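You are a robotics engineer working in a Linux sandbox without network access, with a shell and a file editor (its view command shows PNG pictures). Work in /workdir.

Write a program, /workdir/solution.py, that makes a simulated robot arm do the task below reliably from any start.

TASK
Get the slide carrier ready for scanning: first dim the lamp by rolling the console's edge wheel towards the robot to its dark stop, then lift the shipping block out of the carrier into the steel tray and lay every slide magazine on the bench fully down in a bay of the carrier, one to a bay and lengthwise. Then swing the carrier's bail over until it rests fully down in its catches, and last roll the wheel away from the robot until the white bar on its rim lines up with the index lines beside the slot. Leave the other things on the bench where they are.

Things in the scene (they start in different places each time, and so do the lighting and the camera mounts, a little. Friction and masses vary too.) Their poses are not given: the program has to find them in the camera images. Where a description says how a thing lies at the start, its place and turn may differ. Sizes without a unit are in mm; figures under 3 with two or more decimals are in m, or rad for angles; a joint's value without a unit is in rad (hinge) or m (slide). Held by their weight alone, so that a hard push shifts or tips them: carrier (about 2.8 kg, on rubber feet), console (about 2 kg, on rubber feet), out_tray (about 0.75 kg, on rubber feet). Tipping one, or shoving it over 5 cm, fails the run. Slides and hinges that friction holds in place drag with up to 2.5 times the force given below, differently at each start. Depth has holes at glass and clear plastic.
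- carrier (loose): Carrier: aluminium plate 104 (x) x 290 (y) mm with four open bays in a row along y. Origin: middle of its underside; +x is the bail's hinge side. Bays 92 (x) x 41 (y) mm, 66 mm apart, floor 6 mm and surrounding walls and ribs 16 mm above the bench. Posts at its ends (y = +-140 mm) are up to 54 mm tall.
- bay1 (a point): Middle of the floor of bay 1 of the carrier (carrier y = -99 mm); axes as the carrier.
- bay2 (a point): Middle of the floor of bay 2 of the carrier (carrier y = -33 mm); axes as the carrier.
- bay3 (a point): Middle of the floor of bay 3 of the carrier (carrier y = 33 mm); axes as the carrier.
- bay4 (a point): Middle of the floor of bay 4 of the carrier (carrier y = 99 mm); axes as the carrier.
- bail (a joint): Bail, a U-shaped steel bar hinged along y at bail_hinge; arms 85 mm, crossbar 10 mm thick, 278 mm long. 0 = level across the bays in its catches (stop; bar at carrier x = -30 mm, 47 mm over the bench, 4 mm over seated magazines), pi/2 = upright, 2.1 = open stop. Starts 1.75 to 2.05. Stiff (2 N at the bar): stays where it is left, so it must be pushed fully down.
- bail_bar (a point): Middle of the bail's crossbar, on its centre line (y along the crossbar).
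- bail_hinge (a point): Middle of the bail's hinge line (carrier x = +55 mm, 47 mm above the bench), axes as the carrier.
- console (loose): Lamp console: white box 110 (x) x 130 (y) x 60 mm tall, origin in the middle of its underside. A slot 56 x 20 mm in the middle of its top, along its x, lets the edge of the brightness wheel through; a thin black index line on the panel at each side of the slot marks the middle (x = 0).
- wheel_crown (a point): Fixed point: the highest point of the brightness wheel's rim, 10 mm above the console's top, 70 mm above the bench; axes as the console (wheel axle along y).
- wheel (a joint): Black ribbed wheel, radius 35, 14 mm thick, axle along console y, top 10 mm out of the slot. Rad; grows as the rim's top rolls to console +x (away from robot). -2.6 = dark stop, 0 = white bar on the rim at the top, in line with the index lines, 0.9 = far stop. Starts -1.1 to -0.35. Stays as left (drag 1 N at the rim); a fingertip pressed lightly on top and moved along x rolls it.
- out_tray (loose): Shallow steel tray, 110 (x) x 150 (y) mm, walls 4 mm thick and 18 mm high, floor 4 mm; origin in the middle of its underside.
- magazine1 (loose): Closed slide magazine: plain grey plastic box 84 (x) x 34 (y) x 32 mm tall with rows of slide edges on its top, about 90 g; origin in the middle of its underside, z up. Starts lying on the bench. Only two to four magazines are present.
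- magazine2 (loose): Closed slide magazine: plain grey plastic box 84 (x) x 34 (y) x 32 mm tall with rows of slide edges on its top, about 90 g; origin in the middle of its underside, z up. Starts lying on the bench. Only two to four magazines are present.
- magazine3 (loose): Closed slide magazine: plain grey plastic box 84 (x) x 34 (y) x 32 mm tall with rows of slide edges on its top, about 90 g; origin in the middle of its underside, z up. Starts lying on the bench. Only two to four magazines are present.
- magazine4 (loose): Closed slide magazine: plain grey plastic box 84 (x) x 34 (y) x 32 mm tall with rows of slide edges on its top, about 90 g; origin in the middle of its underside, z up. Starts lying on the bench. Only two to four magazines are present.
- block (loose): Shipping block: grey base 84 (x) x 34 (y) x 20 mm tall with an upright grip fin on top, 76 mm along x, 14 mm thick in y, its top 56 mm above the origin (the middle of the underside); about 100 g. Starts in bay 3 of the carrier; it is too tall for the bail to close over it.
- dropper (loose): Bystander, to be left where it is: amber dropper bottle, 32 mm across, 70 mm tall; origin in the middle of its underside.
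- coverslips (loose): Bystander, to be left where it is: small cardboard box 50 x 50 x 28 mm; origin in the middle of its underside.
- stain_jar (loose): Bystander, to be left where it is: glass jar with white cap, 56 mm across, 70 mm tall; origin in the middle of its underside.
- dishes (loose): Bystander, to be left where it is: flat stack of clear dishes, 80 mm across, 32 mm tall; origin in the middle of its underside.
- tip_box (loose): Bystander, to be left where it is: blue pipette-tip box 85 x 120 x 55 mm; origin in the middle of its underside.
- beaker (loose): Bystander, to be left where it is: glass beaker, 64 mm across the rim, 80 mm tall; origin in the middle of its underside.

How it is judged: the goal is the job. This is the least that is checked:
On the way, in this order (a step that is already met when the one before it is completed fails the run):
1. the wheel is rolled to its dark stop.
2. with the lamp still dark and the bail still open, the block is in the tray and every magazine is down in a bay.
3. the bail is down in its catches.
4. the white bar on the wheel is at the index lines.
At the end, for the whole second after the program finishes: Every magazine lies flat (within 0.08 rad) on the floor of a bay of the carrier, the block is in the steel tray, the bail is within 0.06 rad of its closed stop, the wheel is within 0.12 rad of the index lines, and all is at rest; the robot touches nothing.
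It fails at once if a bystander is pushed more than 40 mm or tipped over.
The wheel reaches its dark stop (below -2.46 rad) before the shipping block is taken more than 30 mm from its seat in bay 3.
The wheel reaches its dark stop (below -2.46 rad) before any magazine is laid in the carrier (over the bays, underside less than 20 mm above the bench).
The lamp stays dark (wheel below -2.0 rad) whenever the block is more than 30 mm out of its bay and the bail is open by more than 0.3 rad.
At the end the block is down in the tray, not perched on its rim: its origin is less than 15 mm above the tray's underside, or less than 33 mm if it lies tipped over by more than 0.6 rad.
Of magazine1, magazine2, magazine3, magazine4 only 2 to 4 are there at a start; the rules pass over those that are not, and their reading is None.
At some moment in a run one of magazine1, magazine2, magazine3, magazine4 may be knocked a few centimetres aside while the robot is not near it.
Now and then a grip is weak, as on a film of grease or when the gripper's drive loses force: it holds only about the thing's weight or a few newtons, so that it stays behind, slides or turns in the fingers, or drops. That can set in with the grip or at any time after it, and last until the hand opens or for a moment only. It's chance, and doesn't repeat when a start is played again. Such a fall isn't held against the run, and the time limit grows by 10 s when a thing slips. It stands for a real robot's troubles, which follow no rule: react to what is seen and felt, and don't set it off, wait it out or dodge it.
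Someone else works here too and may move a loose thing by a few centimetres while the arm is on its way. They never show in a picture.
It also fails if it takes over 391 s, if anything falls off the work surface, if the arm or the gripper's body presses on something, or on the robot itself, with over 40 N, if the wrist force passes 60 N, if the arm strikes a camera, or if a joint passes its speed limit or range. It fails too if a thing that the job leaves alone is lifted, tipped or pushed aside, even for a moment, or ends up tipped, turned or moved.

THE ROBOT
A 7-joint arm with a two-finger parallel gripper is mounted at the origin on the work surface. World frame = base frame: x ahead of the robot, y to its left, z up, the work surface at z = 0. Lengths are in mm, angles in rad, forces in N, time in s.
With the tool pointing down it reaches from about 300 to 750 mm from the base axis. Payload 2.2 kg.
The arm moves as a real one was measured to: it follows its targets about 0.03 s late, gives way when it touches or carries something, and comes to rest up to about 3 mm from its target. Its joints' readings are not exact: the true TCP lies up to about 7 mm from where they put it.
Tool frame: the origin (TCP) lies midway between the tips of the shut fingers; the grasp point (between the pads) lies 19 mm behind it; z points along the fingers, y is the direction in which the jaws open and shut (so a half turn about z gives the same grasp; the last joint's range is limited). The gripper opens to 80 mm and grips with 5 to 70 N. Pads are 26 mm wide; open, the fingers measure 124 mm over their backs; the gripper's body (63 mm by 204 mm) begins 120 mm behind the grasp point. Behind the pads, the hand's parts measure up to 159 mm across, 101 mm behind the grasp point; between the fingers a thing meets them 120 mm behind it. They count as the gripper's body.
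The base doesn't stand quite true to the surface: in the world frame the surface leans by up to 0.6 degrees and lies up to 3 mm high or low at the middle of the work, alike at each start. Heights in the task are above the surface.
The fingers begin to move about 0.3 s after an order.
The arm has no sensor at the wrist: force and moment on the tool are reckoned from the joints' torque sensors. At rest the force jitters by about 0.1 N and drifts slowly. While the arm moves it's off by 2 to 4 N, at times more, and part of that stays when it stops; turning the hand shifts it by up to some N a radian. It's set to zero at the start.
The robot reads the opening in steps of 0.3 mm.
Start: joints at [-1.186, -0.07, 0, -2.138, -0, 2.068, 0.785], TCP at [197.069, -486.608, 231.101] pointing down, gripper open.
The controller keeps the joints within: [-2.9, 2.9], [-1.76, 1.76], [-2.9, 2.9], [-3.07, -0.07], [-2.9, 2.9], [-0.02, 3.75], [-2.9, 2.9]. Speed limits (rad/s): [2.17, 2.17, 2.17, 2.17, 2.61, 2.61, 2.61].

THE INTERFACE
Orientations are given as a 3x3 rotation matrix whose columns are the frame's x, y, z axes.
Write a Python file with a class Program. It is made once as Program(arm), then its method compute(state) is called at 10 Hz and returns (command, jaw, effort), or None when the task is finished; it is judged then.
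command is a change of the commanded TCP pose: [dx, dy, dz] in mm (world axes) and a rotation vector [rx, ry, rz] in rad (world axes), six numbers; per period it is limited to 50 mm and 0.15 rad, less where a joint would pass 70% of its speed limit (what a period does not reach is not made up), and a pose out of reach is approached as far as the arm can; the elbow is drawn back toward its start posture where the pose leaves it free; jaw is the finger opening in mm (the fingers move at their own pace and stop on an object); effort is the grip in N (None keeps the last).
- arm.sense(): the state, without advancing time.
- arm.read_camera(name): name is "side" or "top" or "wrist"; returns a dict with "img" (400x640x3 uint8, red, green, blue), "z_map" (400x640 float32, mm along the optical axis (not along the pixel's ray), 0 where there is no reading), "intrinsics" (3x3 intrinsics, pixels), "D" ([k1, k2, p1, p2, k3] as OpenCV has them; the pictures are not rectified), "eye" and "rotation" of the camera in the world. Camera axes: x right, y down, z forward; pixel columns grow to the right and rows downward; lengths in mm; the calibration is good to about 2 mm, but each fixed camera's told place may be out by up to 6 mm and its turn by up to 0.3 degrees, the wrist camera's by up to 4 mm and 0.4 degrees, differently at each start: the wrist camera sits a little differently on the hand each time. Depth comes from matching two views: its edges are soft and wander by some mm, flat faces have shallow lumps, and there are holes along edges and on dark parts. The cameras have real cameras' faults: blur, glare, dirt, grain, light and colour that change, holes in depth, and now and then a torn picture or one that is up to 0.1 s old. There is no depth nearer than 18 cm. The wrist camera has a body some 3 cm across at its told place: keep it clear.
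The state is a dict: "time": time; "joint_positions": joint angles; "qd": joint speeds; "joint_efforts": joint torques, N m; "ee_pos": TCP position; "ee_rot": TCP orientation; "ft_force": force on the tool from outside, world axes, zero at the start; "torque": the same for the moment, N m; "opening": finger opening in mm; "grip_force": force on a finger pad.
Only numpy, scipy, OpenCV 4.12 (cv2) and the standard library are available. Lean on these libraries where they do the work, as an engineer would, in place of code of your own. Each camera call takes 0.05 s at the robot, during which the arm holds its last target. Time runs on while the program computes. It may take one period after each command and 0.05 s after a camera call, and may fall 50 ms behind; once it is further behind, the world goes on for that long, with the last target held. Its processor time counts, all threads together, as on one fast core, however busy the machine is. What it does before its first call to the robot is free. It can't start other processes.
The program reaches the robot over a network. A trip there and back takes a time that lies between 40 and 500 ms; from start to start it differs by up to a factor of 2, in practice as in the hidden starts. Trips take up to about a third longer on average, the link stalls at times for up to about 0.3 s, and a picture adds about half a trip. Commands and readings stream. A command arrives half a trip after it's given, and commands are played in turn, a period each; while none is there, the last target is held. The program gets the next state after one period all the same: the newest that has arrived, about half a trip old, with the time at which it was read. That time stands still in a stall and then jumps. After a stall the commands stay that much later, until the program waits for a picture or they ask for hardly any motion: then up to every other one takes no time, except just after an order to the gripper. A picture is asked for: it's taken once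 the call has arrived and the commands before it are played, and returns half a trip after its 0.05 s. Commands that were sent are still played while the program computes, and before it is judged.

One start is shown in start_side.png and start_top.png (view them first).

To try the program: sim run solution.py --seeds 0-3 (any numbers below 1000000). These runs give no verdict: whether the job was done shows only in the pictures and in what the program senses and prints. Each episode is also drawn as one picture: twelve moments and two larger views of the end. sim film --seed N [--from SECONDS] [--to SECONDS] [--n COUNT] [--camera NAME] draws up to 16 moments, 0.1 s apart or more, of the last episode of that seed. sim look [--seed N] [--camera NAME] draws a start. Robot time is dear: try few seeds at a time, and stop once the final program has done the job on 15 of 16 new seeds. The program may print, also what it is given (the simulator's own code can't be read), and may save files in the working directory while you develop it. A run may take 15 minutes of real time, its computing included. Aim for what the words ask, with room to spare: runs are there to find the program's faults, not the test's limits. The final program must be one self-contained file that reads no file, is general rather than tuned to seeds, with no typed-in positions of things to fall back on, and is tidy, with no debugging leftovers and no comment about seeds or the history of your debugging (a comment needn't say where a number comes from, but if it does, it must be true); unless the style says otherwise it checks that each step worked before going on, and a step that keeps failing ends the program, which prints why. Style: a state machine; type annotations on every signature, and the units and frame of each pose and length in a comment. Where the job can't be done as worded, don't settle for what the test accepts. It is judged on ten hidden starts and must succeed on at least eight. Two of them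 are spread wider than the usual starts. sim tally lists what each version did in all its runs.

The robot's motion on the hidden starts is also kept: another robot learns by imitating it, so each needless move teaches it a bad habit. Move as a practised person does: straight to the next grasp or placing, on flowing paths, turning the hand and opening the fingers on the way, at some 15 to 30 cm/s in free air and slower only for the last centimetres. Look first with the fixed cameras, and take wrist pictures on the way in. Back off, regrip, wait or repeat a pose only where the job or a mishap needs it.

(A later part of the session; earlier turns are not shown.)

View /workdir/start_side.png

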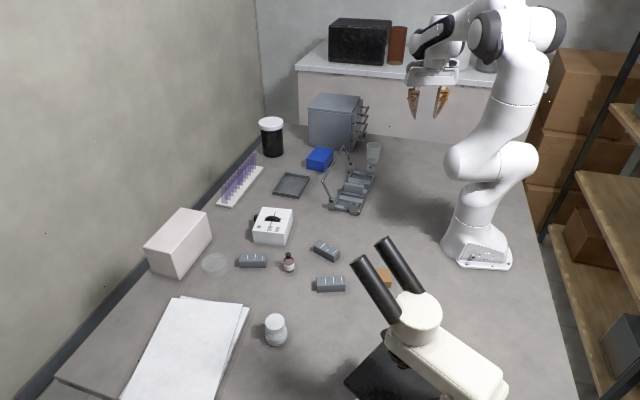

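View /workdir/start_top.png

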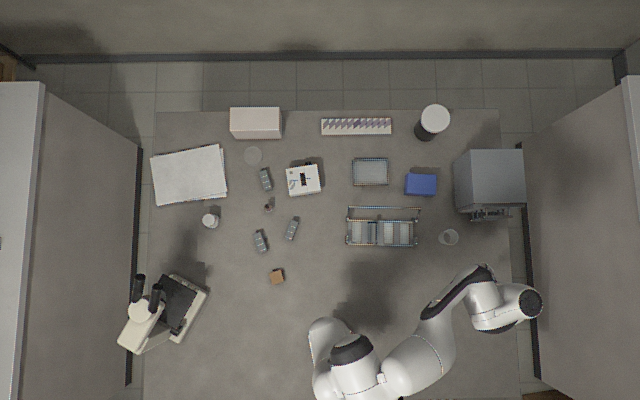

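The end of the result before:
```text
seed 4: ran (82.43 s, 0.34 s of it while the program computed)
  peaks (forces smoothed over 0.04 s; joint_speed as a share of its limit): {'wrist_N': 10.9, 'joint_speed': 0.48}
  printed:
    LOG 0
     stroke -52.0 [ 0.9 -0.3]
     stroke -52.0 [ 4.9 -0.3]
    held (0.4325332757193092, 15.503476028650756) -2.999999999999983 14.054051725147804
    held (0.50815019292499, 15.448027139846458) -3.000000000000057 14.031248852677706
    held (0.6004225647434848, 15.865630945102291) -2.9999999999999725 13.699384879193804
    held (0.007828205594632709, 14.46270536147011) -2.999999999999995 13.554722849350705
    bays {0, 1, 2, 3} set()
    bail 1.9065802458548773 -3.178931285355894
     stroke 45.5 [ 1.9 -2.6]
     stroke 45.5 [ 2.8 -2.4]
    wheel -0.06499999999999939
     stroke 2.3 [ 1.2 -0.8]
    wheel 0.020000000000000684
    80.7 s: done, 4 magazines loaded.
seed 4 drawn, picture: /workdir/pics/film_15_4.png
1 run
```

View /workdir/pics/film_15_4.png

```bash
cd /workdir; cat > dev/rep.py <<'EOF'
import sys,glob; sys.path.insert(0,'dev')
from util import *
def log(k):
    L=[];f=open(f'data/run{k:03d}/log.pkl','rb')
    while True:
        try: L.append(pickle.load(f))
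        except Exception: return L
def pics(k): return [dict(pickle.load(open(p,'rb')),path=p) for p in sorted(glob.glob(f'data/run{k:03d}/[0-9]*.pkl'))]
if __name__=='__main__':
    np.set_printoptions(precision=1,suppress=True,linewidth=200)
    k=int(sys.argv[2])
    if sys.argv[1]=='pics':
        ims=[]
        for c in pics(k):
            n=int(c['path'].split('/')[-1][:2])
            if (len(sys.argv)==3 and (c['name']!='wrist' or n<3)) or (len(sys.argv)>3 and str(n) not in sys.argv[3:]): continue
            im=np.hstack([c['img'][...,::-1],cm(cloud(c)[...,2])]); cv2.putText(im,f"{n} {c['phase']} {c['state']['time']:.1f}",(5,20),0,.7,(0,0,255),2)
            ims.append(im)
        w=3 if len(ims)>6 else 2 if len(ims)>1 else 1
        while len(ims)%w: ims.append(ims[0]*0)
        im=np.vstack([np.hstack(ims[i:i+w]) for i in range(0,len(ims),w)])
        if w==3: im=cv2.resize(im,None,fx=.55,fy=.55,interpolation=cv2.INTER_AREA)
        cv2.imwrite('pics/w.png',im)
    else:
        a,b=map(float,sys.argv[3:5])
        for l in log(k):
            if a<=l['time']<=b: print(f"{l['time']:.2f}",l['phase'][:9],l['cp'],f"{l['cyaw']:.2f}",l['ee_pos'],l['ft_force'],f"{l['jaw']:.0f} {l['opening']:.1f} {l['grip_force']:.1f}")
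EOF
python3 dev/rep.py pics 0; python3 dev/rep.py log 0 9 29;  python3 dev/rep.py log 0 63 72
```

View /workdir/pics/w.png

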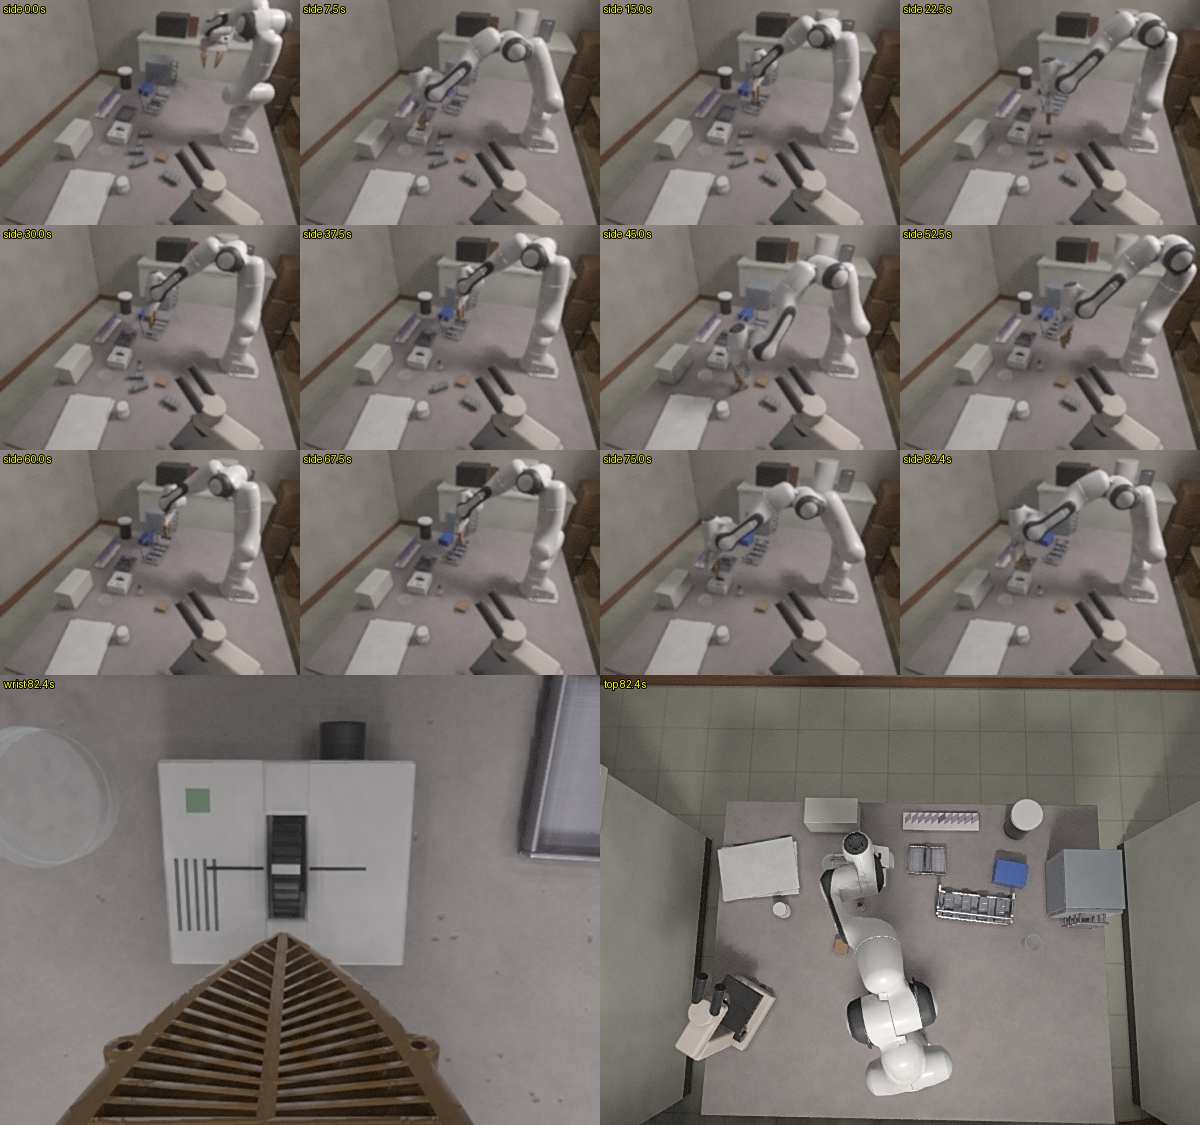

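```text
9.03 dim_lamp [633.2 163.1  76.6] 0.02 [630.1 163.2  65.1] [ 5.  -0.2  4.9] 0 0.6 3.6
9.12 dim_lamp [641.1 163.3  80.9] 0.02 [630.3 163.2  65.5] [4.7 0.  4.7] 0 0.6 3.1
9.22 dim_lamp [654.8 163.6  81.4] 0.02 [630.6 163.3  67.2] [5.2 0.2 2.8] 0 0.6 1.3
9.32 dim_lamp [669.5 163.9  81.4] 0.02 [632.1 163.3  72.6] [ 5.4 -0.7 -1.7] 0 0.6 0.0
9.43 dim_lamp [679.3 164.1  80.1] 0.02 [637.4 163.3  81.7] [ 5.2 -0.1  0.7] 0 0.6 0.0
9.53 dim_lamp [682.3 164.1  76.3] 0.02 [647.8 163.1  85.9] [ 5.2 -0.7  0.6] 0 0.6 0.0
9.62 dim_lamp [681.2 164.1  71.2] 0.02 [663.4 163.2  83.1] [ 7.3 -1.8  0.7] 0 0.6 0.0
9.72 dim_lamp [679.1 164.   66.3] 0.02 [676.8 163.4  79.2] [ 6.4 -1.2 -2.4] 0 0.6 0.0
9.82 dim_lamp [676.8 164.   62.5] 0.02 [682.4 163.8  77.4] [ 8.4 -1.8  0.6] 0 0.6 0.0
9.93 dim_lamp [673.  163.9  61.9] 0.02 [681.1 163.9  74.4] [6.5 0.9 0.8] 0 0.6 0.0
10.03 dim_lamp [667.9 163.8  63.1] 0.02 [678.8 164.3  69.5] [ 4.7 -0.7  1. ] 0 0.6 0.0
10.12 dim_lamp [662.6 163.7  63.4] 0.02 [678.  164.3  65.2] [ 6.5 -1.9  5. ] 0 0.6 2.4
10.22 dim_lamp [657.3 163.6  63.4] 0.02 [677.6 164.3  64.9] [ 9.9 -0.   4.8] 0 0.6 2.6
10.32 dim_lamp [652.  163.5  63.4] 0.02 [674.2 164.2  66.4] [ 9.6 -0.9  5.1] 0 0.6 2.9
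10.41 dim_lamp [646.7 163.4  63.4] 0.02 [669.  164.2  68.1] [ 7.9 -2.2  6.8] 0 0.6 3.0
10.52 dim_lamp [641.4 163.3  63.2] 0.02 [662.1 164.   69.1] [7.7 0.3 7.7] 0 0.6 3.6
10.62 dim_lamp [636.2 163.2  62.4] 0.02 [656.9 163.9  69.3] [ 8.3 -0.4  7.9] 0 0.6 4.1
10.72 dim_lamp [632.3 163.1  61.2] 0.02 [652.7 163.8  69.6] [ 9.8 -0.3  5. ] 0 0.6 2.9
10.82 dim_lamp [630.9 163.1  60.6] 0.02 [649.5 163.8  69.2] [12.2 -0.8  8.2] 0 0.6 4.0
10.92 dim_lamp [630.9 163.1  60.6] 0.02 [644.7 163.8  69. ] [11.8  0.1  7.1] 0 0.6 3.8
11.03 dim_lamp [630.9 163.1  60.6] 0.02 [638.8 163.8  68.1] [10.9 -1.9  8.6] 0 0.6 3.7
11.12 dim_lamp [630.9 163.1  60.6] 0.02 [635.8 163.7  67. ] [ 8.9 -0.2  9. ] 0 0.6 4.1
11.22 dim_lamp [630.9 163.1  60.6] 0.02 [635.7 163.7  67. ] [ 9.4 -0.4  9.6] 0 0.6 4.0
11.32 pick_bloc [630.9 163.1  62.2] 0.02 [635.7 163.7  67. ] [9.4 0.1 9.4] 0 0.6 4.0
11.42 pick_bloc [630.9 163.1  68.4] 0.02 [635.7 163.7  67. ] [9.  0.5 9.7] 0 0.6 4.0
11.53 pick_bloc [630.4 161.8  80.5] 0.02 [635.7 163.7  67. ] [9.1 0.4 9.7] 0 0.6 4.0
11.62 pick_bloc [628.5 156.6  93.7] 0.02 [635.8 163.7  67.3] [9.4 0.4 7.7] 0 0.6 3.4
11.72 pick_bloc [624.3 145.9 102.5] 0.02 [635.3 163.7  68.8] [10.2 -0.1  3.1] 32 0.6 1.3
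11.82 pick_bloc [617.9 129.1 106. ] 0.02 [631.6 162.9  73.6] [ 6.7 -0.8 -2.6] 32 0.6 0.0
11.92 pick_bloc [609.4 106.7 106.6] 0.01 [631.4 160.2  87.8] [ 7.7  1.  -2.3] 32 0.6 0.0
12.03 pick_bloc [599.7  81.4 106.9] 0.00 [627.5 151.1 104.1] [7.8 2.  2.4] 32 0.6 0.0
12.12 pick_bloc [589.9  55.8 107.2] -0.00 [620.7 135.1 109.1] [5.3 1.8 2.6] 32 0.6 0.0
12.22 pick_bloc [580.1  30.2 107.4] -0.01 [613.4 115.  107.8] [6.7 1.4 0.2] 32 0.6 0.0
12.32 pick_bloc [570.3   4.6 107.7] -0.02 [603.9  87.3 106.8] [6.5 1.1 1.9] 32 6.6 0.0
12.43 pick_bloc [560.5 -21.  108. ] -0.03 [593.5  61.  108.1] [ 5.8 -1.5 -0.9] 32 16.3 0.0
12.53 pick_bloc [550.7 -46.6 108.3] -0.04 [583.2  35.5 109.1] [ 5.6 -0.4 -0.2] 32 26.2 0.0
12.62 pick_bloc [540.9 -72.2 108.5] -0.05 [573.3  10.2 108.8] [5.4 0.1 1.5] 32 31.2 0.0
12.72 pick_bloc [531.1 -97.8 108.8] -0.06 [563.4 -15.6 108.6] [ 8.4 -0.1 -0. ] 32 32.0 0.0
12.82 pick_bloc [ 521.3 -123.4  109.1] -0.07 [553.5 -41.3 109.2] [ 6.8 -0.5  0.2] 32 32.0 0.0
12.92 pick_bloc [ 511.6 -148.8  109.4] -0.08 [544.2 -64.7 109.6] [ 5.2 -0.4  1.2] 32 32.0 0.0
13.03 pick_bloc [ 502.9 -171.6  109.6] -0.08 [533.4 -92.3 109.8] [ 5.9 -1.1 -0.6] 32 32.0 0.0
13.12 pick_bloc [ 496.2 -189.   109.8] -0.09 [ 523.5 -117.9  109.9] [6.1 0.6 0.6] 32 32.0 0.0
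13.22 pick_bloc [ 491.8 -200.7  109.9] -0.10 [ 513.6 -143.4  110.2] [ 6.4 -2.4 -0.9] 32 32.0 0.0
13.32 pick_bloc [ 489.5 -206.5  110. ] -0.10 [ 504.1 -167.5  110.5] [5.1 1.  0.5] 32 32.0 0.0
13.43 pick_bloc [ 489.  -207.9  110. ] -0.10 [ 496.4 -187.   110.7] [ 5.7  0.8 -1.4] 32 32.0 0.0
13.52 pick_bloc [ 489.  -207.9  110. ] -0.10 [ 491.8 -198.9  110.8] [ 5.9 -1.3 -0.1] 32 32.0 0.0
13.62 pick_bloc [ 489.6 -207.9  110.4] -0.10 [ 488.7 -206.3  110.8] [5.8 0.3 0.5] 32 32.0 0.0
14.11 pick_bloc [ 495.6 -208.2  109. ] -0.10 [ 488.2 -207.7  110.7] [ 6.6 -0.3  0.5] 32 32.0 0.0
14.22 pick_bloc [ 507.4 -208.8  105.8] -0.10 [ 488.2 -207.7  110.7] [ 6.6 -0.2  0.5] 32 32.0 0.0
14.31 pick_bloc [ 520.4 -209.4   98.8] -0.10 [ 489.1 -207.9  110.9] [5.8 0.4 0.4] 32 32.0 0.0
14.41 pick_bloc [ 528.7 -209.8   86.5] -0.10 [ 491.6 -207.7  111. ] [ 5.3 -0.1 -0.7] 32 32.0 0.0
14.52 pick_bloc [ 531.2 -210.    70.7] -0.10 [ 500.6 -207.8  108.9] [ 4.  -0.3  1.4] 32 32.0 0.0
14.60 pick_bloc [ 531.3 -210.    56.1] -0.10 [ 512.7 -208.3  104.2] [ 6.9 -2.   1.1] 32 32.0 0.0
14.70 pick_bloc [ 531.3 -210.    46.4] -0.10 [ 524.9 -208.4   93.4] [ 5.5 -0.5  1.4] 32 32.3 0.0
14.81 pick_bloc [ 531.3 -210.    40.8] -0.10 [ 530.4 -209.1   76.8] [ 6.6 -1.8  2.1] 32 32.3 0.0
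14.91 pick_bloc [ 531.3 -210.    37.2] -0.10 [ 530.7 -209.9   60.8] [ 5.8 -2.3  0.4] 32 32.3 0.0
15.01 pick_bloc [ 531.3 -210.    35.9] -0.10 [ 530.5 -210.    48.3] [ 4.7 -2.3 -0.2] 32 32.3 0.0
15.12 pick_bloc [ 531.3 -210.    35.9] -0.10 [ 530.9 -209.8   41.4] [ 7.  -1.6  0.2] 0 32.3 0.0
15.21 pick_bloc [ 531.3 -210.    35.9] -0.10 [ 531.1 -209.7   39. ] [ 6.5 -0.7  0.8] 0 32.3 0.0
15.32 pick_bloc [ 531.3 -210.    35.9] -0.10 [ 531.1 -209.7   37. ] [ 5.9 -0.6  0.2] 0 32.3 0.0
15.41 pick_bloc [ 531.3 -210.    35.9] -0.10 [ 531.2 -209.5   36.2] [ 4.9 -0.4  1.6] 0 32.3 0.0
15.51 pick_bloc [ 531.3 -210.    35.9] -0.10 [ 531.4 -209.3   36.2] [ 5.7 -0.8  1. ] 0 32.3 0.0
15.62 pick_bloc [ 531.3 -210.    35.9] -0.10 [ 531.5 -209.1   36.1] [ 5.7 -0.8  1.5] 0 32.3 0.0
15.72 pick_bloc [ 531.3 -210.    35.9] -0.10 [ 531.5 -209.1   36.1] [ 5.6 -1.   1.9] 0 25.9 0.0
15.82 pick_bloc [ 531.3 -210.    35.9] -0.10 [ 531.5 -209.1   36. ] [ 5.2 -0.9  2. ] 0 16.6 0.0
15.91 pick_bloc [ 531.3 -210.    35.9] -0.10 [ 531.5 -209.2   36. ] [ 5.5 -0.9  3. ] 0 11.9 35.0
16.02 stow_bloc [ 531.3 -210.    37.3] -0.10 [ 531.5 -209.2   36.1] [ 5.4 -0.9  2.8] 0 11.9 35.0
16.12 stow_bloc [ 531.3 -210.    43.3] -0.10 [ 531.5 -209.2   36.1] [ 5.4 -0.8  2.7] 0 11.9 35.0
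16.22 stow_bloc [ 531.3 -210.    55.2] -0.10 [ 531.5 -209.2   36.1] [ 5.2 -0.8  2.6] 0 11.9 35.0
16.31 stow_bloc [ 531.3 -210.    73. ] -0.10 [ 531.6 -209.2   36.2] [ 5.1 -1.5  0.3] 0 11.9 35.0
16.42 stow_bloc [ 531.3 -209.9   96.5] -0.09 [ 532.5 -209.6   38.6] [ 4.9 -1.2 -0.1] 0 11.9 35.0
16.52 stow_bloc [ 531.6 -209.7  122.5] -0.08 [ 532.8 -209.7   48. ] [ 6.1 -0.1 -4. ] 0 11.9 35.0
16.61 stow_bloc [ 532.3 -209.1  145.8] -0.07 [ 533.  -209.6   63.7] [ 6.  -0.6 -1.4] 0 11.9 35.0
16.72 stow_bloc [ 535.  -206.8  163.1] -0.05 [ 533.3 -209.6   88.4] [ 5.9 -0.5 -2.7] 0 11.9 35.0
16.81 stow_bloc [ 541.6 -201.2  173.8] -0.04 [ 533.4 -209.4  112.4] [ 5.4 -0.2 -1.5] 0 11.9 35.0
16.92 stow_bloc [ 552.9 -191.6  178.4] -0.02 [ 533.7 -208.6  140.6] [ 6.8 -0.6 -0.7] 0 11.9 35.0
17.02 stow_bloc [ 569.  -177.9  179.2] 0.00 [ 534.7 -206.9  160.9] [ 7.6 -1.1 -0.3] 0 11.9 35.0
17.12 stow_bloc [ 588.4 -161.4  179.2] 0.02 [ 539.2 -202.7  172.7] [ 4.6 -1.3 -0.9] 0 11.9 35.0
17.22 stow_bloc [ 608.8 -144.1  179.2] 0.05 [ 548.2 -194.2  178.6] [ 7.  -3.3 -0.4] 0 11.9 35.0
17.32 stow_bloc [ 629.2 -126.7  179.2] 0.06 [ 562.9 -181.   179.8] [ 5.3 -1.4 -0.1] 0 11.9 35.0
17.42 stow_bloc [ 649.3 -109.6  179.2] 0.08 [ 582.  -164.5  178.4] [ 5.1 -2.6 -0.3] 0 11.9 35.0
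17.51 stow_bloc [667.2 -94.4 179.2] 0.10 [ 601.2 -148.   177.5] [ 7.  -1.  -1.7] 0 11.9 35.0
17.61 stow_bloc [680.8 -82.8 179.2] 0.11 [ 621.7 -130.5  177.8] [ 7.3  0.2 -0.9] 0 11.9 35.0
17.72 stow_bloc [689.8 -75.1 179.2] 0.12 [ 643.2 -112.1  178.2] [ 6.6 -1.9 -0.3] 0 11.9 35.0
17.82 stow_bloc [694.4 -71.3 179.2] 0.13 [662.1 -96.  177.8] [ 7.5 -0.4 -0.3] 0 11.9 35.0
17.92 stow_bloc [695.5 -70.3 179.2] 0.13 [677.6 -82.9 177.2] [ 7.4 -0.8 -2.2] 0 11.9 35.0
18.01 stow_bloc [695.5 -70.3 179.2] 0.13 [687.4 -75.2 177.2] [ 7.8 -2.7 -1.5] 0 11.9 35.0
18.11 stow_bloc [697.2 -68.5 177.8] 0.12 [693.6 -70.8 177.8] [ 9.7  0.  -0.4] 0 11.9 35.0
18.56 stow_bloc [701.7 -65.6 174.7] 0.11 [695.9 -69.5 178.3] [ 7.6 -2.8 -1.4] 0 11.9 35.0
18.66 stow_bloc [707.2 -62.  165.9] 0.08 [695.9 -69.5 178.3] [ 7.4 -2.8 -1.5] 0 11.9 35.0
18.75 stow_bloc [709.5 -60.5 151.3] 0.05 [695.9 -69.3 178.3] [ 6.1 -2.  -0.3] 0 11.9 35.0
18.86 stow_bloc [709.6 -60.5 134.6] 0.02 [699.1 -66.8 176.8] [ 6.  -2.7  0.1] 0 11.9 35.0
18.96 stow_bloc [709.6 -60.5 118. ] -0.01 [704.  -62.6 169.7] [ 7.6 -0.1  0.8] 0 11.9 35.0
19.05 stow_bloc [709.6 -60.5 101.3] -0.03 [707.4 -60.4 156.8] [ 6.8  0.8 -0.3] 0 11.9 35.0
19.15 stow_bloc [709.6 -60.5  84.6] -0.04 [709.3 -60.9 139.1] [ 8.   0.4 -0.5] 0 11.9 35.0
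19.26 stow_bloc [709.6 -60.5  68.2] -0.04 [708.7 -61.9 121.8] [ 6.3 -2.9 -1.1] 0 11.9 35.0
19.36 stow_bloc [709.6 -60.5  54.8] -0.04 [708.3 -61.7 107. ] [ 5.7 -0.4  1.7] 0 11.9 35.0
19.46 stow_bloc [709.6 -60.5  46.8] -0.04 [708.3 -61.1  89.9] [5.8 0.2 1. ] 0 11.9 35.0
19.56 stow_bloc [709.6 -60.5  42. ] -0.04 [708.4 -61.1  72.3] [ 5.9  1.3 -0.3] 0 11.9 35.0
19.66 stow_bloc [709.6 -60.5  37.6] -0.04 [708.5 -61.5  57.2] [ 5.8 -1.8 -1.5] 0 11.9 35.0
19.76 stow_bloc [709.6 -60.5  34. ] -0.04 [708.7 -61.5  47.2] [ 5.8 -0.5 -1.9] 0 11.9 35.0
19.86 stow_bloc [709.6 -60.5  32.6] -0.04 [708.9 -61.4  42.8] [ 5.4 -0.5  0.1] 0 11.9 35.0
19.96 stow_bloc [709.6 -60.5  32.6] -0.04 [708.8 -61.2  40.2] [ 5.5  1.2 -0.3] 0 11.9 35.0
20.06 stow_bloc [709.6 -60.5  32.6] -0.04 [708.7 -61.3  36.2] [ 6.2 -1.9 -0.5] 0 11.9 35.0
20.15 stow_bloc [709.6 -60.5  32.6] -0.04 [709.  -61.4  33.6] [5.8 0.8 0.6] 26 11.9 35.0
20.25 stow_bloc [709.6 -60.5  32.6] -0.04 [709.3 -61.3  33.7] [ 5.6 -0.   0.8] 26 11.9 35.0
20.36 stow_bloc [709.6 -60.5  32.6] -0.04 [709.3 -61.3  33.7] [ 5.9 -0.2  0.7] 26 11.9 35.0
20.45 stow_bloc [709.6 -60.5  32.6] -0.04 [709.3 -61.3  33.7] [6.7 0.4 0.8] 26 11.9 35.0
20.56 pick_maga [709.6 -60.5  34.1] -0.04 [709.3 -61.3  33.7] [6.7 0.1 1. ] 26 11.9 35.0
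20.66 pick_maga [709.6 -60.5  40.4] -0.04 [709.3 -61.3  33.7] [6.5 0.2 0.8] 26 11.9 35.0
20.75 pick_maga [709.6 -60.5  52.9] -0.04 [709.3 -61.3  33.7] [6.2 0.  0.9] 26 17.4 0.0
20.86 pick_maga [709.3 -60.2  70.6] -0.03 [709.3 -61.3  33.9] [ 6.3 -0.2  1.1] 52 24.8 0.0
20.96 pick_maga [706.6 -58.3  87.6] -0.02 [710.5 -61.5  36.9] [4.8 0.1 0.1] 52 25.7 0.0
21.06 pick_maga [699.5 -53.1  99.1] -0.01 [711.  -61.6  47. ] [ 4.6 -1.6 -0.2] 52 25.9 0.0
21.16 pick_maga [687.3 -44.2 104.7] 0.01 [710.9 -61.6  64.9] [ 7.3 -0.8  0.5] 52 25.9 0.0
21.25 pick_maga [670.  -31.6 106. ] 0.03 [709.5 -60.8  83.7] [ 6.7 -0.4  1.1] 52 25.9 0.0
21.36 pick_maga [648.9 -16.3 106. ] 0.06 [704.4 -57.  100.2] [ 6.6 -0.1 -0.2] 52 25.9 0.0
21.45 pick_maga [626.7  -0.1 106. ] 0.09 [694.2 -49.3 105.9] [ 6.3 -0.9  1. ] 52 31.2 0.0
21.56 pick_maga [604.5  16.  106. ] 0.11 [677.7 -35.8 107.6] [ 8.  -1.3  1.4] 52 41.7 0.0
21.66 pick_maga [582.4  32.2 106. ] 0.14 [657.7 -20.6 107.4] [ 8.5 -1.8  0.1] 52 50.0 0.0
21.76 pick_maga [560.2  48.3 106. ] 0.17 [634.8  -3.8 107.4] [ 6.  -1.8  0.9] 52 51.9 0.0
21.85 pick_maga [538.2  64.4 106. ] 0.19 [613.9  11.4 107.7] [ 7.2 -0.7  0.2] 52 51.9 0.0
21.96 pick_maga [518.4  78.7 106. ] 0.22 [589.7  28.5 107.6] [8.3 1.  0.1] 52 51.9 0.0
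22.06 pick_maga [503.3  89.8 106. ] 0.23 [567.4  44.4 107.3] [ 6.4 -1.7 -0.3] 52 51.9 0.0
22.15 pick_maga [493.2  97.1 106. ] 0.25 [547.1  59.  107.3] [ 8.6 -0.8 -0.8] 52 51.9 0.0
22.26 pick_maga [488.1 100.8 106. ] 0.26 [524.1  75.2 107.5] [9.5 1.4 0.4] 52 51.9 0.0
22.36 pick_maga [486.9 101.7 106. ] 0.26 [506.7  87.2 107.6] [6.9 0.3 0.4] 52 51.9 0.0
22.45 pick_maga [486.9 101.7 106. ] 0.26 [495.7  94.6 107.5] [ 6.   0.3 -0.8] 52 51.9 0.0
22.54 pick_maga [487.8 101.2 106.7] 0.27 [489.4  98.6 107.3] [ 7.4  0.7 -1. ] 52 51.9 0.0
23.01 pick_maga [492.2 104.  104.9] 0.28 [486.8 100.3 107.1] [ 8.4 -0.1 -0.6] 52 51.9 0.0
23.11 pick_maga [499.9 109.   99.4] 0.30 [486.8 100.3 107.1] [ 8.5 -0.2 -0.2] 52 51.9 0.0
23.20 pick_maga [507.1 113.6  88.8] 0.31 [487.4 100.8 107.3] [ 7.7 -0.9  0.9] 52 51.9 0.0
23.31 pick_maga [510.3 115.6  74.4] 0.32 [489.4 102.1 106.7] [ 4.3 -1.9  2.1] 52 51.9 0.0
23.41 pick_maga [510.7 115.9  58.8] 0.33 [495.2 107.6 102.7] [ 6.3 -0.6  1.7] 52 51.9 0.0
23.49 pick_maga [510.7 115.9  43.4] 0.33 [502.3 113.3  95.1] [ 8.2 -1.1  1.5] 52 51.9 0.0
23.61 pick_maga [510.7 115.9  30.4] 0.33 [508.7 116.8  77.6] [ 7.9  0.2 -0.6] 52 51.9 0.0
23.71 pick_maga [510.7 115.9  22.2] 0.33 [509.9 116.6  61.4] [ 7.4 -0.5 -0.3] 52 51.9 0.0
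23.81 pick_maga [510.7 115.9  17.4] 0.33 [509.7 116.3  47.8] [ 7.5 -0.9  0.9] 52 51.9 0.0
23.89 pick_maga [510.7 115.9  14. ] 0.33 [509.4 116.5  36.7] [5.8 0.2 1.7] 52 51.9 0.0
24.01 pick_maga [510.7 115.9  12.8] 0.33 [509.6 116.6  23.1] [ 7.7  0.3 -0.3] 52 51.9 0.0
24.09 pick_maga [510.7 115.9  12.8] 0.33 [509.9 116.5  17.9] [ 6.9 -1.   0.2] 0 51.9 0.0
24.21 pick_maga [510.7 115.9  12.8] 0.33 [510.1 116.5  15.6] [ 7.4 -1.   1.2] 0 51.9 0.0
24.30 pick_maga [510.7 115.9  12.8] 0.33 [510.  116.5  14. ] [8.2 0.1 0.7] 0 51.9 0.0
24.41 pick_maga [510.7 115.9  12.8] 0.33 [510.1 116.3  12.9] [7.2 1.1 0.3] 0 51.9 0.0
24.51 pick_maga [510.7 115.9  12.8] 0.33 [510.2 116.2  12.9] [ 7.1  1.  -0.4] 0 51.9 0.0
24.61 pick_maga [510.7 115.9  12.8] 0.33 [510.2 116.1  12.9] [ 7.4  1.  -0.1] 0 51.9 0.0
24.71 pick_maga [510.7 115.9  12.8] 0.33 [510.2 116.   12.9] [7.4 1.1 0.6] 0 45.8 0.0
24.81 pick_maga [510.7 115.9  12.8] 0.33 [510.3 115.8  12.9] [ 7.7  1.  -0.1] 0 36.2 0.0
24.91 pick_maga [510.7 115.9  12.8] 0.33 [510.3 115.8  12.9] [7.2 0.8 0.2] 0 32.0 34.9
25.01 seat_maga [510.7 115.9  14.4] 0.33 [510.3 115.8  12.8] [6.7 0.8 1.2] 0 32.0 34.9
25.11 seat_maga [510.7 115.9  20.7] 0.33 [510.3 115.8  12.8] [7.2 0.7 1.3] 0 32.0 34.9
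25.20 seat_maga [510.7 115.9  33.4] 0.33 [510.3 115.8  12.8] [7.2 0.9 1. ] 0 32.0 34.9
25.31 seat_maga [510.7 115.9  52.4] 0.33 [510.4 115.8  12.9] [ 7.1  0.6 -1.5] 0 32.0 34.9
25.40 seat_maga [510.7 115.2  73.5] 0.31 [511.3 116.1  15.1] [ 7.7  0.2 -2.2] 0 32.0 34.9
25.49 seat_maga [510.5 111.   90.2] 0.29 [512.  116.1  23.3] [ 8.3 -0.4 -3.2] 0 32.0 34.9
25.60 seat_maga [510.1 101.  100.6] 0.26 [512.3 116.   42.3] [ 7.4 -0.5 -2.8] 0 32.0 34.9
25.71 seat_maga [509.5  84.5 105.2] 0.23 [512.3 115.7  67.1] [ 7.9  0.2 -2.4] 0 32.0 34.9
25.81 seat_maga [508.6  61.5 106.1] 0.20 [511.6 113.2  87.5] [7.7 1.3 0.2] 0 31.7 30.6
25.89 seat_maga [507.6  34.6 106.1] 0.16 [510.8 107.4  98.3] [7.4 1.2 1.6] 0 31.7 30.1
26.01 seat_maga [506.6   7.  106.1] 0.12 [510.9  91.1 104.8] [ 6.4  2.  -1.4] 0 31.7 30.1
26.11 seat_maga [505.5 -20.7 106.1] 0.08 [510.1  68.6 105.5] [ 8.5  1.3 -0.5] 0 31.7 30.1
26.21 seat_maga [504.5 -48.4 106.1] 0.04 [508.1  41.4 105.1] [ 7.1  0.6 -2.8] 0 31.7 30.1
26.31 seat_maga [503.5 -75.8 106.1] 0.01 [507.1  13.  105.4] [ 6.8 -0.6 -2.3] 0 31.7 30.1
26.41 seat_maga [ 502.5 -100.6  106.1] -0.02 [505.8 -14.7 105.5] [ 8.2 -0.4 -1.6] 0 31.7 30.1
26.49 seat_maga [ 501.8 -119.6  106.1] -0.05 [504.6 -37.3 105.5] [ 6.6  1.  -0.6] 0 31.7 30.1
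26.60 seat_maga [ 501.4 -132.3  106.1] -0.07 [502.3 -66.9 105.9] [ 5.   0.2 -1.1] 0 31.7 30.1
26.71 seat_maga [ 501.1 -138.7  106.1] -0.09 [500.9 -95.6 106.2] [ 7.3 -0.3  0.4] 0 31.7 30.1
26.81 seat_maga [ 501.1 -140.3  106.1] -0.09 [ 500.8 -117.   105.7] [ 6.1  0.4 -1.4] 0 31.7 30.1
26.91 seat_maga [ 501.1 -140.3  106.1] -0.09 [ 500.5 -131.   105.1] [ 7.   0.7 -1.9] 0 31.7 30.1
27.00 seat_maga [ 501.8 -140.4  105.2] -0.09 [ 500.4 -137.8  105.3] [ 6.4 -1.  -1.7] 0 31.7 30.1
27.46 seat_maga [ 507.4 -140.8  103.6] -0.09 [ 500.4 -140.   105.6] [ 6.7 -0.1  1.3] 0 31.7 30.1
27.54 seat_maga [ 517.9 -141.8   99.4] -0.09 [ 500.4 -140.   105.6] [ 6.7 -0.1  1.3] 0 31.7 30.1
27.66 seat_maga [ 528.9 -142.7   90.6] -0.09 [ 500.8 -139.9  105.4] [ 5.9 -0.6  1.5] 0 31.7 30.1
27.76 seat_maga [ 534.8 -143.3   77. ] -0.09 [ 504.3 -140.2  104.8] [ 4.9 -0.9 -2. ] 0 31.7 30.1
27.86 seat_maga [ 536.2 -143.4   61.2] -0.09 [ 513.  -141.1  102.1] [ 4.9 -1.1  1.4] 0 31.7 30.1
27.96 seat_maga [ 536.2 -143.4   46.7] -0.09 [ 524.1 -141.7   94.8] [ 6.  -1.   0.5] 0 31.7 30.1
28.04 seat_maga [ 536.2 -143.4   36.9] -0.09 [ 531.9 -142.2   84.4] [ 5.6 -0.4 -0.4] 0 31.7 30.1
28.16 seat_maga [ 536.2 -143.4   31.2] -0.09 [ 535.7 -142.8   65.2] [ 5.5 -0.3 -1. ] 0 31.7 30.1
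28.25 seat_maga [ 536.2 -143.4   27. ] -0.09 [ 535.6 -143.1   50.8] [ 6.8 -1.7 -1.1] 0 31.7 30.1
28.36 seat_maga [ 536.2 -143.4   22.7] -0.09 [ 535.5 -143.2   38. ] [ 5.3 -2.7 -0.6] 0 31.7 30.1
28.46 seat_maga [ 536.2 -143.4   19.2] -0.09 [ 535.9 -143.1   31.5] [ 6.6 -1.  -2.6] 0 31.7 30.1
28.56 seat_maga [ 536.2 -143.4   17.9] -0.09 [ 536.1 -143.    28.4] [ 5.5 -2.   0.7] 0 31.7 30.1
28.66 seat_maga [ 536.2 -143.4   17.9] -0.09 [ 536.  -143.    25.1] [6.2 0.  0.5] 0 31.7 30.1
28.75 seat_maga [ 536.2 -143.4   17.9] -0.09 [ 535.9 -142.9   21. ] [ 6.5 -0.1 -0.7] 0 31.7 30.1
28.85 seat_maga [ 536.2 -143.4   17.9] -0.09 [ 536.5 -142.9   19. ] [ 5.  -1.8  0.8] 40 31.7 30.1
28.96 seat_maga [ 536.2 -143.4   17.9] -0.09 [ 536.5 -142.9   18.9] [ 4.1 -1.4  2.1] 40 31.7 30.1
63.08 check_loa [ 521.8 -275.3  136.2] -0.09 [ 519.2 -334.7   96.5] [ 3.9 -1.1  0.6] 0 39.5 0.0
63.18 check_loa [ 522.8 -258.3  144.2] -0.09 [ 520.3 -324.2  113.1] [ 6.5 -3.2 -0.4] 0 33.4 0.0
63.28 check_loa [ 523.6 -247.   149.6] -0.09 [ 522.1 -305.3  124.2] [ 6.1 -4.2 -0.9] 0 23.7 0.0
63.37 check_loa [ 523.9 -241.3  152.3] -0.09 [ 524.  -285.   132.5] [ 5.9 -2.   0.2] 0 15.5 0.0
63.48 check_loa [ 524.  -239.9  153. ] -0.09 [ 525.3 -261.7  143.4] [ 6.5 -0.3  1. ] 0 4.7 0.0
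63.57 check_loa [ 524.  -239.9  153. ] -0.09 [ 525.  -249.8  150. ] [ 5.8 -0.5  0.2] 0 0.6 0.0
63.67 close_bai [ 526.6 -240.3  153.5] -0.09 [ 524.8 -243.2  153.1] [ 7.2 -2.4  1.4] 0 0.6 0.0
64.12 close_bai [ 532.9 -241.   153.3] -0.09 [ 525.  -240.2  153.6] [ 6.5 -2.4  0.6] 0 0.6 0.0
64.23 close_bai [ 545.2 -242.4  152.9] -0.09 [ 525.  -240.2  153.6] [ 6.6 -2.6  0.5] 0 0.6 0.0
64.33 close_bai [ 561.2 -244.1  152.4] -0.09 [ 525.  -240.2  153.6] [ 6.5 -2.8  0.5] 0 0.6 0.0
64.42 close_bai [ 577.8 -246.   151.9] -0.09 [ 528.2 -240.1  154.2] [ 4.8 -1.   0.2] 0 0.6 0.0
64.53 close_bai [ 594.5 -247.8  151.3] -0.09 [ 538.3 -241.   154.3] [5.8 0.4 0.6] 0 0.6 0.0
64.62 close_bai [ 611.1 -249.6  150.8] -0.09 [ 554.  -243.1  152.9] [ 5.1 -0.4 -0. ] 0 0.6 0.0
64.72 close_bai [ 625.8 -251.2  149.1] -0.09 [ 568.7 -245.1  151.3] [ 6.2 -1.7  0.1] 0 0.6 0.0
64.83 close_bai [ 634.7 -252.2  142.8] -0.09 [ 586.3 -247.2  151. ] [ 5.4 -0.7  0.6] 0 0.6 0.0
64.92 close_bai [ 637.  -252.5  130.9] -0.09 [ 603.  -248.7  151.1] [ 5.4 -1.  -0.9] 0 0.6 0.0
65.03 close_bai [ 635.7 -252.4  119.7] -0.09 [ 618.9 -250.2  149.7] [ 5.1 -1.4 -0.5] 0 0.6 0.0
65.13 close_bai [ 631.9 -252.   114.9] -0.09 [ 631.6 -251.7  145. ] [ 7.4 -0.8  2.1] 0 0.6 0.0
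65.23 close_bai [ 626.  -251.5  114.4] -0.09 [ 635.  -252.1  135.1] [ 6.6 -1.4  0.9] 0 0.6 0.0
65.33 close_bai [ 618.1 -250.8  115.9] -0.09 [ 634.9 -252.2  122.6] [ 6.1 -0.6 -0.5] 0 0.6 0.0
65.43 close_bai [ 608.  -249.9  117.8] -0.09 [ 632.7 -251.8  113.6] [ 8.3  1.2 -1.9] 0 0.6 0.0
65.53 close_bai [ 597.2 -248.9  118.6] -0.09 [ 628.3 -251.7  112.1] [ 6.5 -1.1 -2.1] 0 0.6 0.0
65.62 close_bai [ 586.5 -247.9  118. ] -0.09 [ 622.5 -251.5  115.1] [ 9.6 -1.4 -3.5] 0 0.6 1.6
65.72 close_bai [ 575.9 -247.   116.1] -0.09 [ 615.1 -250.5  117.2] [ 9.7 -1.7 -0.8] 0 0.6 1.9
65.83 close_bai [ 565.6 -246.1  112.8] -0.09 [ 603.7 -249.6  119.4] [10.1 -1.2 -1.4] 0 0.6 1.9
65.93 close_bai [ 555.9 -245.2  108.2] -0.09 [ 592.3 -248.4  119.9] [ 8.7 -1.2  1.4] 0 0.6 1.9
66.03 close_bai [ 546.8 -244.4  102.4] -0.09 [ 582.7 -247.5  118.9] [11.6 -0.8  3.1] 0 0.6 1.7
66.13 close_bai [ 539.1 -243.7   96.2] -0.09 [ 571.3 -246.4  116.4] [ 9.5 -2.3  3.9] 0 0.6 1.5
66.23 close_bai [ 534.5 -243.3   93.2] -0.09 [ 560.9 -245.5  112.4] [ 9.1 -0.5  3. ] 0 0.6 1.3
66.33 close_bai [ 533.8 -243.2   97.4] -0.09 [ 551.2 -244.5  106.6] [ 5.8 -0.8  1.9] 0 0.6 1.2
66.43 close_bai [ 535.3 -243.3  108.1] -0.09 [ 542.8 -243.8   99.7] [10.4 -1.3  2.6] 0 0.6 1.2
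66.52 close_bai [ 534.5 -243.3  118.5] -0.09 [ 537.5 -243.3   95. ] [ 6.9 -1.5  0.9] 0 0.6 1.1
66.63 close_bai [ 527.5 -242.6  123.2] -0.09 [ 535.6 -243.2   94.8] [ 8.6 -1.4 -1.8] 0 0.6 1.3
66.72 close_bai [ 518.9 -241.8  122.1] -0.09 [ 535.8 -243.4  100.4] [ 6.6 -0.6 -2.9] 0 0.6 0.7
66.83 close_bai [ 515.1 -241.5  116.4] -0.09 [ 535.5 -243.3  113.6] [ 6.2 -1.8  0.6] 0 0.6 0.0
66.93 close_bai [ 513.3 -241.4  108.9] -0.09 [ 531.4 -242.6  125.5] [ 7.4 -0.9  2.1] 0 0.6 0.0
67.03 close_bai [ 509.6 -241.   102.1] -0.09 [ 521.4 -241.6  125.4] [ 6.2 -0.5  0.5] 0 0.6 0.0
67.12 close_bai [ 505.4 -240.6   95.5] -0.09 [ 514.4 -241.2  120.5] [ 5.8 -1.8  0.5] 0 0.6 0.0
67.23 close_bai [ 501.8 -240.3   88.5] -0.09 [ 511.7 -240.7  112.2] [ 7.1 -0.8 -0.1] 0 0.6 0.4
67.33 close_bai [ 498.8 -240.    81.2] -0.09 [ 510.7 -240.6  106.9] [ 4.5 -0.8  6.6] 0 0.6 2.7
67.43 close_bai [ 496.5 -239.8   73.7] -0.09 [ 505.7 -240.3  100.8] [3.1 1.1 5.5] 0 0.6 2.4
67.53 close_bai [ 495.  -239.7   66.1] -0.09 [ 500.7 -239.8   93.5] [ 5.  -0.3  4.7] 0 0.6 2.2
67.62 close_bai [ 494.2 -239.6   60. ] -0.09 [ 497.2 -239.4   86.8] [4.5 1.2 5.3] 0 0.6 2.1
67.73 close_bai [ 494.  -239.6   55.4] -0.09 [ 494.1 -239.1   78.5] [3.7 0.4 5.7] 0 0.6 2.0
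67.83 close_bai [ 493.9 -239.6   51. ] -0.09 [ 491.8 -239.    70.4] [ 2.8 -0.8  3.4] 0 0.6 1.8
67.92 close_bai [ 493.8 -239.6   47.3] -0.09 [ 490.6 -238.9   63.6] [ 2.8 -1.2  2.6] 0 0.6 1.6
68.03 close_bai [ 493.7 -239.6   45.9] -0.09 [ 490.4 -239.    57.9] [3.  1.4 3.4] 0 0.6 1.4
68.12 close_bai [ 493.7 -239.6   45.9] -0.09 [ 490.7 -239.2   54.4] [ 1.9 -0.7  4.5] 0 0.6 1.4
68.23 close_bai [ 493.7 -239.6   45.9] -0.09 [ 490.8 -239.2   50.6] [ 2.8 -1.   7.2] 0 0.6 3.2
68.33 close_bai [ 493.7 -239.6   45.9] -0.09 [ 491.1 -239.4   49.7] [ 1.8 -0.9  8.5] 0 0.6 3.5
68.43 set_wheel [ 493.7 -239.6   47.4] -0.09 [ 491.1 -239.4   49.7] [ 2.1 -1.   8.9] 0 0.6 3.5
68.53 set_wheel [ 493.7 -239.6   53.6] -0.09 [ 491.1 -239.3   49.7] [ 2.2 -0.8  8.8] 0 0.6 3.5
68.62 set_wheel [ 493.7 -239.6   65.8] -0.09 [ 491.1 -239.3   49.7] [ 2.1 -0.8  9. ] 0 0.6 3.5
68.72 set_wheel [ 494.4 -237.8   82. ] -0.09 [ 491.1 -239.3   49.8] [ 2.  -0.6  8.6] 0 0.6 3.5
68.83 set_wheel [ 496.5 -231.5   96. ] -0.09 [ 491.5 -239.5   51.5] [ 1.1 -1.   1.1] 0 0.6 1.8
68.92 set_wheel [ 500.5 -219.6  104.5] -0.08 [ 493.4 -240.    58.5] [ 4.8  0.  -0.1] 0 0.6 0.0
69.03 set_wheel [ 506.6 -201.6  108.1] -0.08 [ 494.8 -239.2   75.2] [ 8.3 -2.4  0.1] 0 0.6 0.0
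69.13 set_wheel [ 514.5 -178.1  109.7] -0.07 [ 495.5 -235.1   93.9] [ 6.3 -3.3 -0.2] 0 0.6 0.0
69.22 set_wheel [ 523.2 -152.5  111.2] -0.07 [ 497.5 -227.1  104.4] [ 5.6 -2.2  0.8] 0 0.6 0.0
69.33 set_wheel [ 531.9 -126.8  112.7] -0.06 [ 504.3 -207.6  108.8] [ 4.3 -2.9  0.3] 0 0.6 0.0
69.42 set_wheel [ 540.5 -101.1  114.3] -0.05 [ 512.  -187.   108.9] [ 6.9 -3.8 -0.7] 0 0.6 0.0
69.53 set_wheel [549.2 -75.4 115.8] -0.05 [ 520.7 -161.   109.9] [ 6.5 -2.4  1.9] 0 0.6 0.0
69.63 set_wheel [557.9 -49.7 117.3] -0.04 [ 529.2 -132.   112. ] [ 5.6 -2.7  1.1] 0 0.6 0.0
69.73 set_wheel [566.6 -24.  118.8] -0.03 [ 537.  -106.5  114.4] [ 7.  -2.3  1.9] 0 0.6 0.0
69.83 set_wheel [575.3   1.7 120.4] -0.02 [545.3 -81.1 116.4] [ 6.5 -1.5 -0.2] 0 0.6 0.0
69.92 set_wheel [584.   27.4 121.9] -0.02 [553.3 -57.5 117.4] [ 6.6 -1.8 -0.7] 0 0.6 0.0
70.03 set_wheel [592.7  53.1 123.4] -0.01 [562.7 -29.5 118.7] [ 6.8 -0.4 -0.2] 0 0.6 0.0
70.13 set_wheel [601.4  78.8 125. ] -0.00 [571.2  -4.  120.4] [ 5.7 -1.6 -0.3] 0 0.6 0.0
70.23 set_wheel [610.  104.2 126.5] 0.00 [579.7  21.7 122.1] [ 6.7 -0.9 -1.4] 0 0.6 0.0
70.33 set_wheel [617.6 126.9 127.8] 0.01 [588.3  47.4 123.5] [ 6.1 -1.7 -0.3] 0 0.6 0.0
70.43 set_wheel [623.5 144.3 128.9] 0.01 [596.9  73.  124.8] [ 6.7 -2.6  0.5] 0 0.6 0.0
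70.53 set_wheel [627.4 155.8 129.6] 0.02 [604.7  96.4 126.2] [ 5.5 -0.8 -0.2] 0 0.6 0.0
70.62 set_wheel [629.4 161.6 129.9] 0.02 [612.8 120.7 127.6] [ 8.2 -1.5 -0.2] 0 0.6 0.0
70.73 set_wheel [629.9 163.1 130. ] 0.02 [619.9 142.2 128.7] [7.  0.5 0.8] 0 0.6 0.0
70.83 set_wheel [629.9 163.1 130. ] 0.02 [624.2 154.5 129.3] [ 6.1  0.2 -1. ] 0 0.6 0.0
70.92 set_wheel [628.8 162.4 128.6] 0.02 [627.  161.2 129.9] [ 8.4 -2.5 -0.8] 0 0.6 0.0
71.37 set_wheel [628.4 162.3 122.5] 0.02 [628.9 162.2 130.1] [ 6.  -2.8  0.4] 0 0.6 0.0
71.47 set_wheel [627.5 162.3 110.4] 0.02 [628.9 162.2 130.1] [ 5.9 -2.5  0.3] 0 0.6 0.0
71.58 set_wheel [626.5 162.3  95.8] 0.02 [628.8 162.2 129.8] [ 5.2 -3.3  0.5] 0 0.6 0.0
71.67 set_wheel [626.2 162.3  84.5] 0.03 [627.7 161.8 126.3] [ 8.  -1.3  1.7] 0 0.6 0.0
71.78 set_wheel [627.  162.3  77.8] 0.03 [626.8 162.  115.8] [ 5.6 -1.2  2.6] 0 0.6 0.0
71.88 set_wheel [628.4 162.3  72.6] 0.03 [625.6 162.3  99.4] [ 6.6 -0.5 -0.9] 0 0.6 0.0
71.97 set_wheel [630.1 162.4  67.6] 0.03 [625.2 162.3  85.6] [ 6.6 -1.7 -0.1] 0 0.6 0.0
```

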